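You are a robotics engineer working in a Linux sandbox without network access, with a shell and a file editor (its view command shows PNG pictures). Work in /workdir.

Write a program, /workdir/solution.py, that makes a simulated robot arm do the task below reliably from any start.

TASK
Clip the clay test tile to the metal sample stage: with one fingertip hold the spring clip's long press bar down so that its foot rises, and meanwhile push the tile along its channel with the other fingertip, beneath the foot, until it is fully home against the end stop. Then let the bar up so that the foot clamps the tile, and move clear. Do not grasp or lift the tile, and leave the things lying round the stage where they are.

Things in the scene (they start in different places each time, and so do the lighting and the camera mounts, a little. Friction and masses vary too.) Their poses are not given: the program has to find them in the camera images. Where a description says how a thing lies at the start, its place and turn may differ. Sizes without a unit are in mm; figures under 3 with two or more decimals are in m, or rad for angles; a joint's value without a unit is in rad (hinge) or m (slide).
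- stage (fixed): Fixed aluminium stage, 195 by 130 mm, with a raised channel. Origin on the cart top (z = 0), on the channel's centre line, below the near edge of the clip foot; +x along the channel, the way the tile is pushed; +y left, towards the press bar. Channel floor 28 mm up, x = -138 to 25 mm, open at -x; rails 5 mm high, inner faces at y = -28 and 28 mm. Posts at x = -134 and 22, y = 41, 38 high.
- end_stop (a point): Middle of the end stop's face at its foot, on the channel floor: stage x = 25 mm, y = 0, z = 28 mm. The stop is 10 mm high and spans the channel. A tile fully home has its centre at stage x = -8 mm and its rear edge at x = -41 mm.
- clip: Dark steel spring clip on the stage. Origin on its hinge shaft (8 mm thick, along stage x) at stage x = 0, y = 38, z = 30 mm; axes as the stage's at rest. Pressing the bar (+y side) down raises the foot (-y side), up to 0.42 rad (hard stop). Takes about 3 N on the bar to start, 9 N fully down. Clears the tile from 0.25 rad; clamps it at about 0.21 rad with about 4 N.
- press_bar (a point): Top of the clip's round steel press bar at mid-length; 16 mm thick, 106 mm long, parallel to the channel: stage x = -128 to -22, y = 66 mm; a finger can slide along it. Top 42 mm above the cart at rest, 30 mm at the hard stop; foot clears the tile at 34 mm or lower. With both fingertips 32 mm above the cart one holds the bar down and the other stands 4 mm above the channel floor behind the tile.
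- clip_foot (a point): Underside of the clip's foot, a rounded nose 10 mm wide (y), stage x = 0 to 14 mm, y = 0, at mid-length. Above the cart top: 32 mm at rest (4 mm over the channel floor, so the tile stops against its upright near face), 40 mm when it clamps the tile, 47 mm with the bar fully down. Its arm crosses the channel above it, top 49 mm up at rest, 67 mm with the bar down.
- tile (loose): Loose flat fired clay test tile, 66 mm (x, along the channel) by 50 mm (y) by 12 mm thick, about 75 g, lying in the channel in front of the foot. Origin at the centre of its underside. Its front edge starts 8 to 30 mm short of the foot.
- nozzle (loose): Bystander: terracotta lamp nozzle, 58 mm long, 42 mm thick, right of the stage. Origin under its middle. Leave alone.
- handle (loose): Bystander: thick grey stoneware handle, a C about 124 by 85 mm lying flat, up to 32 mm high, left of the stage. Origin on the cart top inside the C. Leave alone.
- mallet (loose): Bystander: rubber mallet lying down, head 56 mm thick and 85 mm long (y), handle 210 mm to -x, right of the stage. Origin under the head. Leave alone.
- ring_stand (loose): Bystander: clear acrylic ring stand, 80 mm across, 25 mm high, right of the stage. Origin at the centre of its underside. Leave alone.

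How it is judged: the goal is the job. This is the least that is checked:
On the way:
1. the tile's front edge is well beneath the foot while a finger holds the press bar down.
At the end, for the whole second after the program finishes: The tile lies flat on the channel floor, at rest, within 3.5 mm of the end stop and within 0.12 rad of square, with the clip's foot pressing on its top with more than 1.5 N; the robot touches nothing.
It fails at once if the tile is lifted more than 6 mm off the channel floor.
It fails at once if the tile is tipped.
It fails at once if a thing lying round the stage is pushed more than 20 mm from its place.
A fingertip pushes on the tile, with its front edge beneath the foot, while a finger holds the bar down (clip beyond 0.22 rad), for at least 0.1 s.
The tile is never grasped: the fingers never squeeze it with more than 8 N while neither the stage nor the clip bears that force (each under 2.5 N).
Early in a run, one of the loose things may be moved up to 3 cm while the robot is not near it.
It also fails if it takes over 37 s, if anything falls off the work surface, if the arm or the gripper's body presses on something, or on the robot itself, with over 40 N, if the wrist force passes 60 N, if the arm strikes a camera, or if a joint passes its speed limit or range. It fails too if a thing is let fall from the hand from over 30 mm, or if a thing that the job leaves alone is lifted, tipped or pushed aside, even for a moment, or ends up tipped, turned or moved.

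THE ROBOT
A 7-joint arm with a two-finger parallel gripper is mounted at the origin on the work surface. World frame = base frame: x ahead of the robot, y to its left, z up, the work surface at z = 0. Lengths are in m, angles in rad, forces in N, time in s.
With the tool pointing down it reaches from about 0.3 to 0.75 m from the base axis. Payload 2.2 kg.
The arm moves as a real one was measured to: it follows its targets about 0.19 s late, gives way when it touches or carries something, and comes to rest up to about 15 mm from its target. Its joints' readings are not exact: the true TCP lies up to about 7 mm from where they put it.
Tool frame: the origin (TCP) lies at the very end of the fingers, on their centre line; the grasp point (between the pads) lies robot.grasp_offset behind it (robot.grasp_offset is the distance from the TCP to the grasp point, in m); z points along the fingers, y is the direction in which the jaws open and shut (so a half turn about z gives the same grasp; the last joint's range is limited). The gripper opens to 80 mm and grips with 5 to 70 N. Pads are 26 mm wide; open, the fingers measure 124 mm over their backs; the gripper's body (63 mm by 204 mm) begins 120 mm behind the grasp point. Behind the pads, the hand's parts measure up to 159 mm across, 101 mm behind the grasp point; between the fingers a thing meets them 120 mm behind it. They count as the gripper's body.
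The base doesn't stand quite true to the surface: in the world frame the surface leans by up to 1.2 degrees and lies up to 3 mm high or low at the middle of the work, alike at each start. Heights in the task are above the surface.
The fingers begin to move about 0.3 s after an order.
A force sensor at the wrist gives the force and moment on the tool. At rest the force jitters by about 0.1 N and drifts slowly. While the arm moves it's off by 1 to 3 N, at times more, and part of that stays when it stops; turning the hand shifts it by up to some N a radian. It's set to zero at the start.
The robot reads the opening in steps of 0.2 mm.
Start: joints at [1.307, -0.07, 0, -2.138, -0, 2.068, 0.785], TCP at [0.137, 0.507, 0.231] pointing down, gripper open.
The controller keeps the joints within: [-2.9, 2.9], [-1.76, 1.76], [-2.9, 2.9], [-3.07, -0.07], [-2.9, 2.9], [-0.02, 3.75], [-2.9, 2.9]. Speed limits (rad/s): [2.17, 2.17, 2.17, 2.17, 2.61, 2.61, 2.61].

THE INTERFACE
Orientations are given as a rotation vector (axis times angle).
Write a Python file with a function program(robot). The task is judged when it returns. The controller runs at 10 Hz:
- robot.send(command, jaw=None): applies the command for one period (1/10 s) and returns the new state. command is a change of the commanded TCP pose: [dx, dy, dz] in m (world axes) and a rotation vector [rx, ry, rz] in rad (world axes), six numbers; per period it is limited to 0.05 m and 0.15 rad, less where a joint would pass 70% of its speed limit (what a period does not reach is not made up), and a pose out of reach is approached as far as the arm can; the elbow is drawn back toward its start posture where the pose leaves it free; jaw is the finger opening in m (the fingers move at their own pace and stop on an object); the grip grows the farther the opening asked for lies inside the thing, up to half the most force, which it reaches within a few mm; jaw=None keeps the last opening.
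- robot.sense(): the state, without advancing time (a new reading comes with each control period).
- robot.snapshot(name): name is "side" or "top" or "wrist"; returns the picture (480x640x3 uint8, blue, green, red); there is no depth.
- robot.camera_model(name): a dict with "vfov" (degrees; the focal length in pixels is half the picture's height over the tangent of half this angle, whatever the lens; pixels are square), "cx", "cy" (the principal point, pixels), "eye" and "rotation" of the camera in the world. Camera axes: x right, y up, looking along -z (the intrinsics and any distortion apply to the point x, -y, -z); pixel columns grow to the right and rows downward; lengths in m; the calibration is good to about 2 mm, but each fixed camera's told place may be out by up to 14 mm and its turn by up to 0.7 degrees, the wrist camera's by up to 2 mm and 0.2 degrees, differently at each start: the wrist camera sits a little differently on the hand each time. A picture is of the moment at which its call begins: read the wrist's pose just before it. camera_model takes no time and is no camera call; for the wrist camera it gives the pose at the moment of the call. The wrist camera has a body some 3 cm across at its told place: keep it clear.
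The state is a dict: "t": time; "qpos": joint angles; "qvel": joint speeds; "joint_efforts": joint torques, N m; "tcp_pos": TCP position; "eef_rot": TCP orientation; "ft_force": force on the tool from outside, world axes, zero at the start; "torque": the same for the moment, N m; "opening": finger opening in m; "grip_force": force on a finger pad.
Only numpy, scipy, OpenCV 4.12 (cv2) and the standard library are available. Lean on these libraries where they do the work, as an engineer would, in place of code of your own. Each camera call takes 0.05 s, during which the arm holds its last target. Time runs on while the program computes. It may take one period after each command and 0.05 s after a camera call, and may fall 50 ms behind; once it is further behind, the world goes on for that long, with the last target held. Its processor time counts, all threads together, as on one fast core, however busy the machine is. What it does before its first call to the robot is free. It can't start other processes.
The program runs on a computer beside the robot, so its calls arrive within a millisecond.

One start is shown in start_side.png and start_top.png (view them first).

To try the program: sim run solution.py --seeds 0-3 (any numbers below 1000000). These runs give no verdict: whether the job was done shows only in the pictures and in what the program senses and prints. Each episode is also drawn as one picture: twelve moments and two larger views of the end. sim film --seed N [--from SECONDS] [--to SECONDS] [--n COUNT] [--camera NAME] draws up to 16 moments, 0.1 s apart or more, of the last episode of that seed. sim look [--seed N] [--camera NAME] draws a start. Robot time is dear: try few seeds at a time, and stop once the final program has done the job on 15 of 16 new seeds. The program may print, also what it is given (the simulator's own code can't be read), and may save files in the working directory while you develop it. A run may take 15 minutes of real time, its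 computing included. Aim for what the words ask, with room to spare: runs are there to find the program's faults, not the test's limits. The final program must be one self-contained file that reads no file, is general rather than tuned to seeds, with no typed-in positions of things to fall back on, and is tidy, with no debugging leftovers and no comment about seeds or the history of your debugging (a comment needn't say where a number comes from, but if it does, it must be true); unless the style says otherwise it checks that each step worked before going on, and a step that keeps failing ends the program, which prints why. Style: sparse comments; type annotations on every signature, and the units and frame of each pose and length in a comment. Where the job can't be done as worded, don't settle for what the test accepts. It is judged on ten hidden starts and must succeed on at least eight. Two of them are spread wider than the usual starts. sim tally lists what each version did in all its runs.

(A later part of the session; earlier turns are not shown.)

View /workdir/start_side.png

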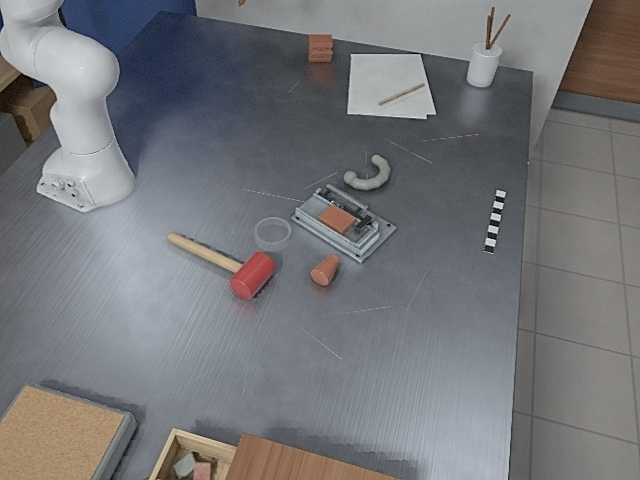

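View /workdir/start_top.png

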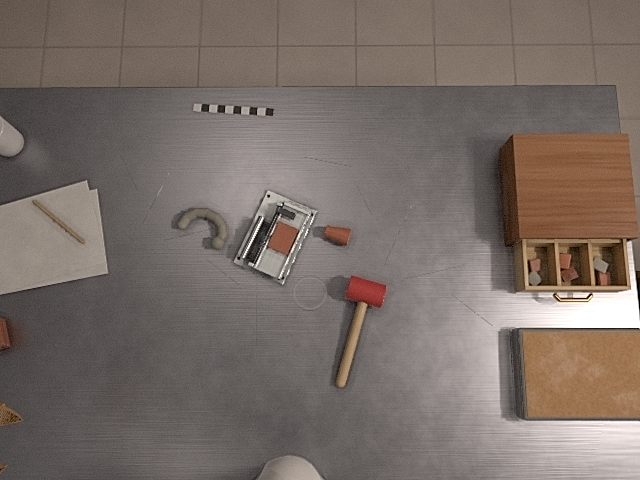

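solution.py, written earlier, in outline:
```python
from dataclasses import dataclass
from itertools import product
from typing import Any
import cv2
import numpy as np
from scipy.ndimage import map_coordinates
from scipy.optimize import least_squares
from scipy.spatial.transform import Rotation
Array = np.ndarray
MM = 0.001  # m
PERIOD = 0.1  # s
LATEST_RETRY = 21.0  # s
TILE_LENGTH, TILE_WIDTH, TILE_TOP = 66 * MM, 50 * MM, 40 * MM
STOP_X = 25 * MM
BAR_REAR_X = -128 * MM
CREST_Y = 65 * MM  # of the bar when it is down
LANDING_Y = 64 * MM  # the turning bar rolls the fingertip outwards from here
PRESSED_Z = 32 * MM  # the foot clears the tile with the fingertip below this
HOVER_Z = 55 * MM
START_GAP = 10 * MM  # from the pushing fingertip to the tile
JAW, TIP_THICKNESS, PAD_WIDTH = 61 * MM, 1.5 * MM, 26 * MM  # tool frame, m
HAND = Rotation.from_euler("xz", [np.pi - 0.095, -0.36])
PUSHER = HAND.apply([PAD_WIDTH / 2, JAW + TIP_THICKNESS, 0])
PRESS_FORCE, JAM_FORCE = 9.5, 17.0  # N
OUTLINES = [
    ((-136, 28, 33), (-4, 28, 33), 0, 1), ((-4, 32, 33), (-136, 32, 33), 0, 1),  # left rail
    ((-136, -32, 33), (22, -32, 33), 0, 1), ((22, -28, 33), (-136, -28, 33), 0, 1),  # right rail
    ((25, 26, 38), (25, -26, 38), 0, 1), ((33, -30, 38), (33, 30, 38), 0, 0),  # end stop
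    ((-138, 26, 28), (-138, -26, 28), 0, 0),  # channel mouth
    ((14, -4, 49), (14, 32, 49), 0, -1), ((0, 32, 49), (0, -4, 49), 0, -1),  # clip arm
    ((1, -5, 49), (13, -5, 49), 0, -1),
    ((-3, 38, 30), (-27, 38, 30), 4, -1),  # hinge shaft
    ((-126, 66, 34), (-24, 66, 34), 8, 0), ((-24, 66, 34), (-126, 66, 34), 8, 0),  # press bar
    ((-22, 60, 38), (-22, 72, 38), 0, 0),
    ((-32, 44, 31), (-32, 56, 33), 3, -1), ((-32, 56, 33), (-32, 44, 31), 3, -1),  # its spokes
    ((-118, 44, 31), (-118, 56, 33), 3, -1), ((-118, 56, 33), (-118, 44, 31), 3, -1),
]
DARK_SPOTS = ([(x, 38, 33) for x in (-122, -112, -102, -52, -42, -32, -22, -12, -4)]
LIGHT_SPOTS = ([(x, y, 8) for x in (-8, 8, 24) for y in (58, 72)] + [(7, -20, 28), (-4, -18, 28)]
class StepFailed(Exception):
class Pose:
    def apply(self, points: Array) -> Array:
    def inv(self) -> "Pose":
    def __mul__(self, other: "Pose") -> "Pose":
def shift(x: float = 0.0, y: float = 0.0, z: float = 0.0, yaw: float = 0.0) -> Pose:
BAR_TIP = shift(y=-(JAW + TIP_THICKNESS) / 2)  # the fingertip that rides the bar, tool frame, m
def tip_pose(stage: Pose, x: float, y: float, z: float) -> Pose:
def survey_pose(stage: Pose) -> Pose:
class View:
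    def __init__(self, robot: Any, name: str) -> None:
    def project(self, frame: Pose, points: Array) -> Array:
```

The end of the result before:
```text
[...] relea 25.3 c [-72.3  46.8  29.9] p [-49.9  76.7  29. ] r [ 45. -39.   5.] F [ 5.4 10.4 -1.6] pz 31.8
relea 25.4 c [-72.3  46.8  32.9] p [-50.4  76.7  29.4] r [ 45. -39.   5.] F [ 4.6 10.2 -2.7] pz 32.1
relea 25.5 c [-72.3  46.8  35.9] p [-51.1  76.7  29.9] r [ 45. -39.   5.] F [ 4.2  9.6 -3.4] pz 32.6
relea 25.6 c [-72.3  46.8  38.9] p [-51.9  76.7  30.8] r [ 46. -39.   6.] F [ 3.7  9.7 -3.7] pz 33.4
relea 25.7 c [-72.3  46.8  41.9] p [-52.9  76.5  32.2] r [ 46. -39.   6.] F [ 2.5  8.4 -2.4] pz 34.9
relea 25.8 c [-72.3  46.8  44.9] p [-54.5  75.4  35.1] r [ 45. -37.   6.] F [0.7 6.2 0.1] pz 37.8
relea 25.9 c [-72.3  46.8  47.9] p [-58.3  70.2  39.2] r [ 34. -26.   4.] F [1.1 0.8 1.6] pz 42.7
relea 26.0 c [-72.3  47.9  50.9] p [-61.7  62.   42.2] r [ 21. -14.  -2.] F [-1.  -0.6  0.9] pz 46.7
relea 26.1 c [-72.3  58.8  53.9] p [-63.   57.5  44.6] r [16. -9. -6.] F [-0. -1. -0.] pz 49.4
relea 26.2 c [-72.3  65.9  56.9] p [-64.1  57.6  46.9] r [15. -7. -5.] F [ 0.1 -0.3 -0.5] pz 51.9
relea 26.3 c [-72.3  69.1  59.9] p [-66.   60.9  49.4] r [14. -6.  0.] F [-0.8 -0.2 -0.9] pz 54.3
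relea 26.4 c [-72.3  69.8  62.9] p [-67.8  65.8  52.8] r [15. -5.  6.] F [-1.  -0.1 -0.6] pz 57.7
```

```bash
cd /workdir; sim film --seed 4 --from 22.0 --to 25.3 --n 12 --camera wrist; ls -t pics | head -1
cat > prof.py <<'E'

import pickle
np.set_printoptions(precision=1,suppress=True,linewidth=200)
def program(robot):
    arm=Arm(robot); stage,front=locate_stage(arm); print(stage.pos*1000,stage.rot.as_rotvec()*1000,arm.camera_error*1000,front)
    V=[]
    x=-0.105
    arm.move(tip_pose(stage,x,0.054,0.052))
    for y in np.array([55,58,61,63,65,67,69,71,73,76])*MM:
        for i in range(7): arm.step(tip_pose(stage,x,y,0.051))
        f0=np.array(arm.state['ft_force']); z=0.046; print('y',y*1000)
        for i in range(17):
            z-=(2 if i<4 else 1.5)*MM; arm.step(tip_pose(stage,x,y,z)); t=stage.inv()*arm.tip()
            F=stage.rot.inv().apply(arm.state['ft_force']-f0)
            if np.linalg.norm(F)>1.5: print('   ',t.pos*1000,np.round((t.rot*HAND.inv()).as_rotvec()*1000),F)
            if F[2]>4.2: break
        V.append((robot.camera_model('wrist'),robot.snapshot('wrist'))); pickle.dump((V,stage.pos,stage.rot.as_rotvec(),arm.camera_error),open('d/prof.pkl','wb'))
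        for i in range(4): arm.step(tip_pose(stage,x,y,0.056))
E
cat solution.py prof.py > exp.py; sim run exp.py --seeds 3
```

```text
picture: /workdir/pics/part_1_4.png
part_1_4.png
seed 3: ran (31.07 s, 0.12 s of it while the program computed)
  peaks (forces smoothed over 0.04 s; joint_speed as a share of its limit): {'wrist_N': 6.52, 'joint_speed': 0.26}
  printed:
    [586.1 -27.9   0.9] [ 4.6 -3.8 68. ] [1.4 0.5 0.4] -0.028088420629501343
    y 55.0
        [-103.7   52.8   35.6] [-2. 12. -5.] [-0.3 -1.5  1.6]
        [-103.4   52.3   34.8] [-1. 12. -6.] [-0.4 -1.9  1.5]
        [-103.2   51.9   33.8] [-1. 11. -7.] [-0.3 -2.   2.5]
        [-103.    51.4   32.9] [-1. 10. -8.] [-0.4 -1.8  2.4]
        [-102.7   50.9   32. ] [-1. 10. -9.] [-0.1 -2.4  2.9]
        [-102.5   50.5   31. ] [-0.  9. -9.] [-0.3 -2.6  2.7]
        [-102.4   50.3   29.8] [ -0.   9. -10.] [-0.6 -2.2  3.3]
        [-102.2   50.    28.7] [  0.   8. -10.] [-0.4 -3.   3.7]
    y 58.0
        [-104.3   57.6   40.6] [ 3. 10.  2.] [ 0.1 -0.1  1.7]
        [-104.3   57.1   40.3] [ 3. 10.  1.] [ 0.3 -0.5  1.6]
        [-104.3   56.7   39.6] [ 3. 10.  0.] [-0.2 -0.9  1.5]
        [-104.1   56.    38.6] [ 3. 10. -1.] [-0.9 -1.4  2.7]
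        [-103.9   55.1   38. ] [ 3.  9. -3.] [-0.4 -1.5  3. ]
        [-103.7   54.6   37.2] [ 3.  9. -3.] [-0.3 -2.   2.6]
        [-103.5   54.2   36.1] [ 3.  8. -4.] [ 0.3 -2.1  2.9]
        [-103.3   53.7   34.9] [ 3.  8. -4.] [-0.3 -2.   3.6]
        [-103.2   53.2   33.7] [ 3.  7. -4.] [-0.2 -2.4  4. ]
        [-103.    52.8   32.4] [ 2.  7. -3.] [-0.2 -2.6  4. ]
        [-102.9   52.4   31.2] [ 2.  7. -3.] [ 0.1 -2.5  3.8]
        [-102.7   52.    30.1] [ 2.  6. -3.] [-0.3 -2.8  4.7]
    y 61.0
        [-103.8   59.6   41.3] [ 1.  8. 10.] [ 0.7 -0.3  2.2]
        [-103.7   59.6   41.2] [ 1.  8. 10.] [ 0.3 -0.6  2.3]
        [-103.6   59.6   40.9] [ 1.  7. 10.] [ 0.3 -0.5  2.7]
        [-103.5   59.6   40.2] [ 1.  7. 10.] [-0.2 -1.1  3.3]
        [-103.4   59.6   39.3] [ 2.  7. 10.] [ 0.4 -0.8  4.1]
        [-103.3   59.6   38.3] [2. 7. 9.] [ 0.1 -0.7  4.1]
        [-103.2   59.6   37.2] [2. 7. 9.] [-0.5 -0.6  3.9]
        [-103.    59.2   36.2] [2. 6. 8.] [ 0.  -2.5  4.8]
    y 63.0
        [-103.7   60.4   41.9] [ 1.  7. 10.] [ 0.8 -0.4  1.9]
        [-103.3   60.5   41.7] [ 1.  6. 10.] [ 0.8 -0.5  2.6]
        [-103.3   60.5   41.7] [1. 6. 9.] [ 0.7 -0.7  2.6]
        [-103.2   60.5   41.3] [1. 6. 9.] [ 0.7 -0.7  3.2]
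        [-103.1   60.6   40.6] [2. 5. 9.] [ 0.5 -0.6  3.4]
        [-103.    60.7   39.7] [2. 5. 9.] [ 0.1 -0.3  3.7]
        [-102.9   60.8   38.6] [2. 5. 9.] [-0.1 -0.3  4.4]
    y 65.0
        [-103.3   62.4   42.2] [ 1.  5. 10.] [ 1.  -0.2  2.5]
        [-103.1   62.4   42.2] [2. 5. 9.] [ 0.9 -0.6  2.9]
        [-103.    62.4   42.2] [2. 5. 9.] [ 0.9 -0.3  2.9]
        [-103.    62.5   41.8] [2. 5. 9.] [ 0.5 -0.   3.2]
        [-102.9   62.6   41. ] [2. 5. 9.] [0.6 0.2 3.8]
        [-102.8   62.7   39.9] [2. 4. 9.] [-0.   0.6  4.2]
        [-102.8   62.8   38.9] [2. 4. 9.] [0.4 0.3 4.7]
    y 67.0
        [-103.1   64.1   42.4] [ 2.  5. 10.] [ 1.2 -0.3  2.7]
        [-103.    64.1   42.4] [2. 5. 9.] [ 0.6 -0.   3.2]
        [-103.    64.1   42.3] [2. 4. 9.] [0.4 0.2 3.2]
        [-102.9   64.1   42. ] [2. 4. 9.] [0.2 0.1 3.1]
        [-102.9   64.2   41.1] [2. 4. 9.] [-0.1  0.8  3.8]
        [-102.8   64.4   40.1] [2. 4. 9.] [-0.4  1.   4.2]
    y 69.0
        [-103.    65.6   42.4] [2. 4. 9.] [0.8 0.1 2.7]
        [-102.9   65.6   42.5] [2. 4. 9.] [ 0.6 -0.1  2.8]
        [-102.9   65.6   42.4] [2. 4. 9.] [ 0.5 -0.1  3.1]
        [-102.8   65.6   42. ] [2. 4. 8.] [0.2 0.2 3.4]
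        [-102.8   65.8   41.2] [2. 4. 9.] [0.  0.8 3.8]
        [-102.7   66.2   40.1] [3. 4. 9.] [-0.4  0.5  4.4]
    y 71.00000000000001
        [-102.9   67.4   42.5] [2. 4. 9.] [0.6 0.3 2.9]
        [-102.9   67.4   42.5] [2. 4. 9.] [ 0.2 -0.   3. ]
        [-102.8   67.4   42.4] [2. 4. 8.] [0.2 0.  3. ]
        [-102.8   67.5   42. ] [2. 4. 8.] [-0.2  0.1  3.6]
        [-102.7   67.7   41.1] [2. 4. 8.] [-0.2  0.2  3.9]
        [-102.7   68.1   40. ] [3. 4. 9.] [-0.3  0.3  4.3]
    y 73.0
        [-103.    69.4   42.3] [2. 5. 9.] [0.9 0.3 2.6]
        [-102.9   69.5   42.3] [2. 4. 9.] [ 0.6 -0.2  2.8]
        [-102.9   69.5   42.3] [2. 4. 9.] [ 0.3 -0.   2.9]
        [-102.8   69.6   41.9] [2. 4. 8.] [ 0.  -0.   3.3]
        [-102.8   69.8   41. ] [2. 4. 9.] [0.1 0.4 3.4]
        [-102.7   70.2   39.8] [2. 4. 9.] [0.3 0.3 3.6]
        [-102.7   70.5   38.7] [3. 4. 9.] [-0.1  0.4  4.2]
        [-102.6   70.8   37.5] [3. 4. 9.] [-0.4  0.3  4.5]
    y 76.0
        [-103.8   72.3   41.8] [ 1.  7. 10.] [1.1 0.6 1.5]
        [-103.6   72.6   41.5] [2. 7. 9.] [0.6 0.7 2.3]
        [-103.5   72.7   41.4] [2. 6. 9.] [0.4 0.8 2.3]
        [-103.4   72.8   40.9] [2. 6. 9.] [0.2 0.6 2.7]
        [-103.3   73.    40. ] [2. 6. 9.] [0.4 0.9 3.1]
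        [-103.2   73.3   38.9] [2. 6. 9.] [0.  0.7 3.4]
        [-103.1   73.6   37.7] [3. 6. 9.] [-0.1  0.9  3.4]
        [-102.7   74.4   36.5] [ 3.  5. 10.] [0.1 2.8 5.2]
seed 3 drawn, picture: /workdir/pics/film_5_3.png
1 run
```

View /workdir/pics/part_1_4.png

```bash
cd /workdir; python3 -c "
import pickle,cv2,numpy as np
V=pickle.load(open('d/prof.pkl','rb'))[0]
I=[cv2.resize(v[1][230:350,180:290],None,fx=3.5,fy=3.5,interpolation=cv2.INTER_CUBIC) for v in V]
cv2.imwrite('m.png',np.vstack([np.hstack(I[:5]),np.hstack(I[5:])]))"
```

View /workdir/m.png

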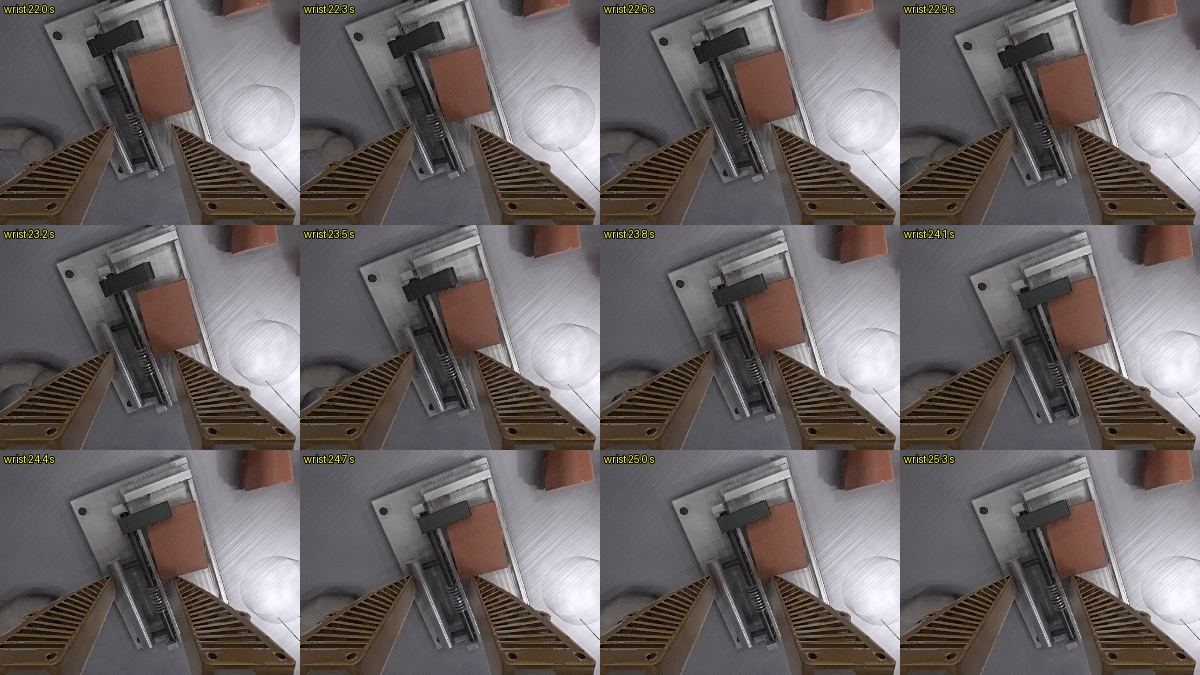

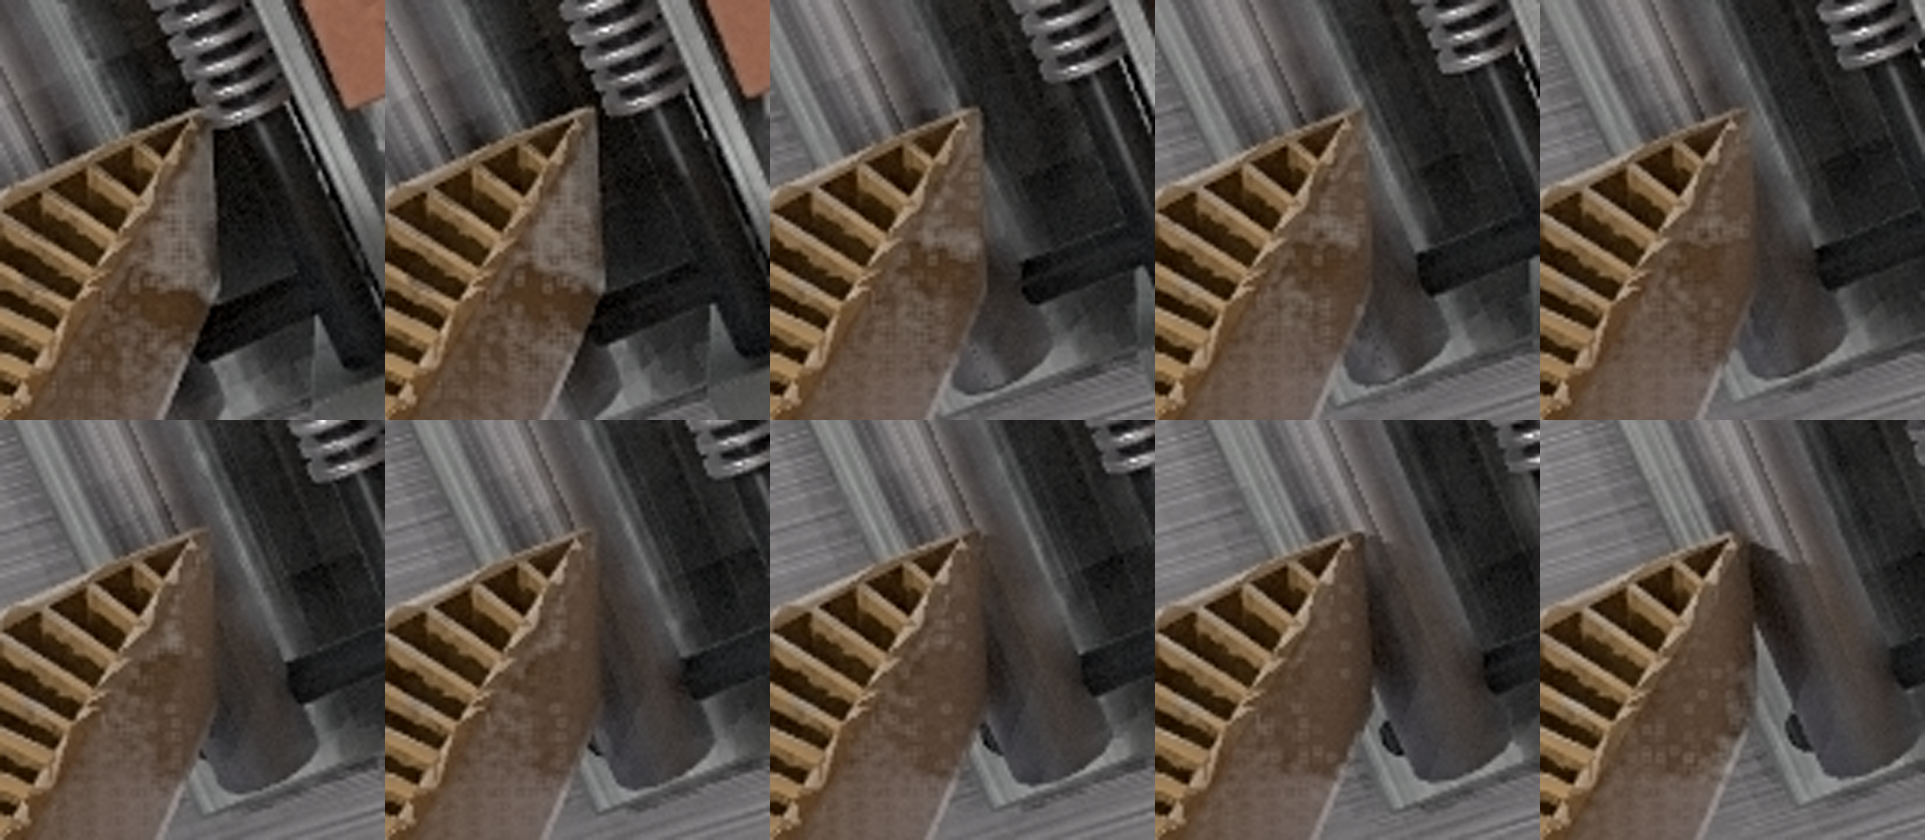

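```bash
cd /workdir; cat > chk.py <<'E'
import pickle,sys,glob,time
from solution import *
np.set_printoptions(precision=1,suppress=True,linewidth=200)
class Fake:
    def __init__(s,c,im): s.c,s.im=c,im
    def camera_model(s,n): return s.c
    def snapshot(s,n): return s.im
def show(p): return f"{p.pos*1000} {p.rot.as_rotvec()*1000}"
def mk(rec,err):
    v=View(Fake(rec[0],rec[1]),''); tcp=Pose(rec[2]['tcp_pos'],Rotation.from_rotvec(rec[2]['eef_rot'])); v.camera.pos+=tcp.rot.apply(err); return v,tcp
def ov(v,st,tcp,op,k=3):
    im=cv2.resize(v.image,None,fx=k,fy=k,interpolation=cv2.INTER_CUBIC)
    for a in v.project(st,outline_samples(v,st)[0]): cv2.circle(im,tuple(np.round((a+.5)*k-.5).astype(int)),1,(0,255,0),-1)
    for a in v.project(tcp,np.array([[x,s*op/2,0] for s in(-1,1) for x in np.linspace(-.013,.013,9)])): cv2.circle(im,tuple(np.round((a+.5)*k-.5).astype(int)),1,(0,0,255),-1)
    return im[:370*k,170*k:480*k]
if __name__=='__main__':
    L=pickle.load(open(glob.glob(f'd/{sys.argv[1]}*')[0],'rb')); st=Pose(L['stage'][0],Rotation.from_rotvec(L['stage'][1])); O=[]
    for i in range(1,len(L['views'])):
        v,tcp=mk(L['views'][i],L['cam'])
        try: print(i,show(st.inv()*fit_stage(v,st)),'tip',show(st.inv()*tcp*BAR_TIP))
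        except StepFailed as e: print(i,e)
        O.append(ov(v,st,tcp,L['views'][i][2]['opening']))
    cv2.imwrite('m.png',np.hstack(O[1:3]))
E
python3 chk.py run000
```

View /workdir/m.png

```text
1 [0.4 0.  0.5] [ 0.3 -1.1 -0.9] tip [-69.5  62.1 219.1] [2995.6 -585.1   -2.7]
2 [ 0. -0.  0.] [-0.1 -0.1 -0.1] tip [-70.4  69.5 165.3] [2987.4 -552.7  -47.7]
3 [-0.7  0.1  0.9] [ 0.8 -1.4 -0.5] tip [-81.6  64.8  54.7] [3000.  -544.7  -30.7]
4 [-0.   0.1  0.1] [-0.8 -0.1 -0.6] tip [-68.4  70.8 162.4] [3018.4 -552.5  -28.4]
5 [-1.  -0.1  0.2] [-8.9  6.8 -0.7] tip [-77.5  66.1  54.1] [2999.4 -543.2  -30.1]
6 [ 0.  -0.2 -0.4] [-5.5  3.2 -1. ] tip [-66.7  70.  163.1] [3014.4 -545.1  -17.5]
```

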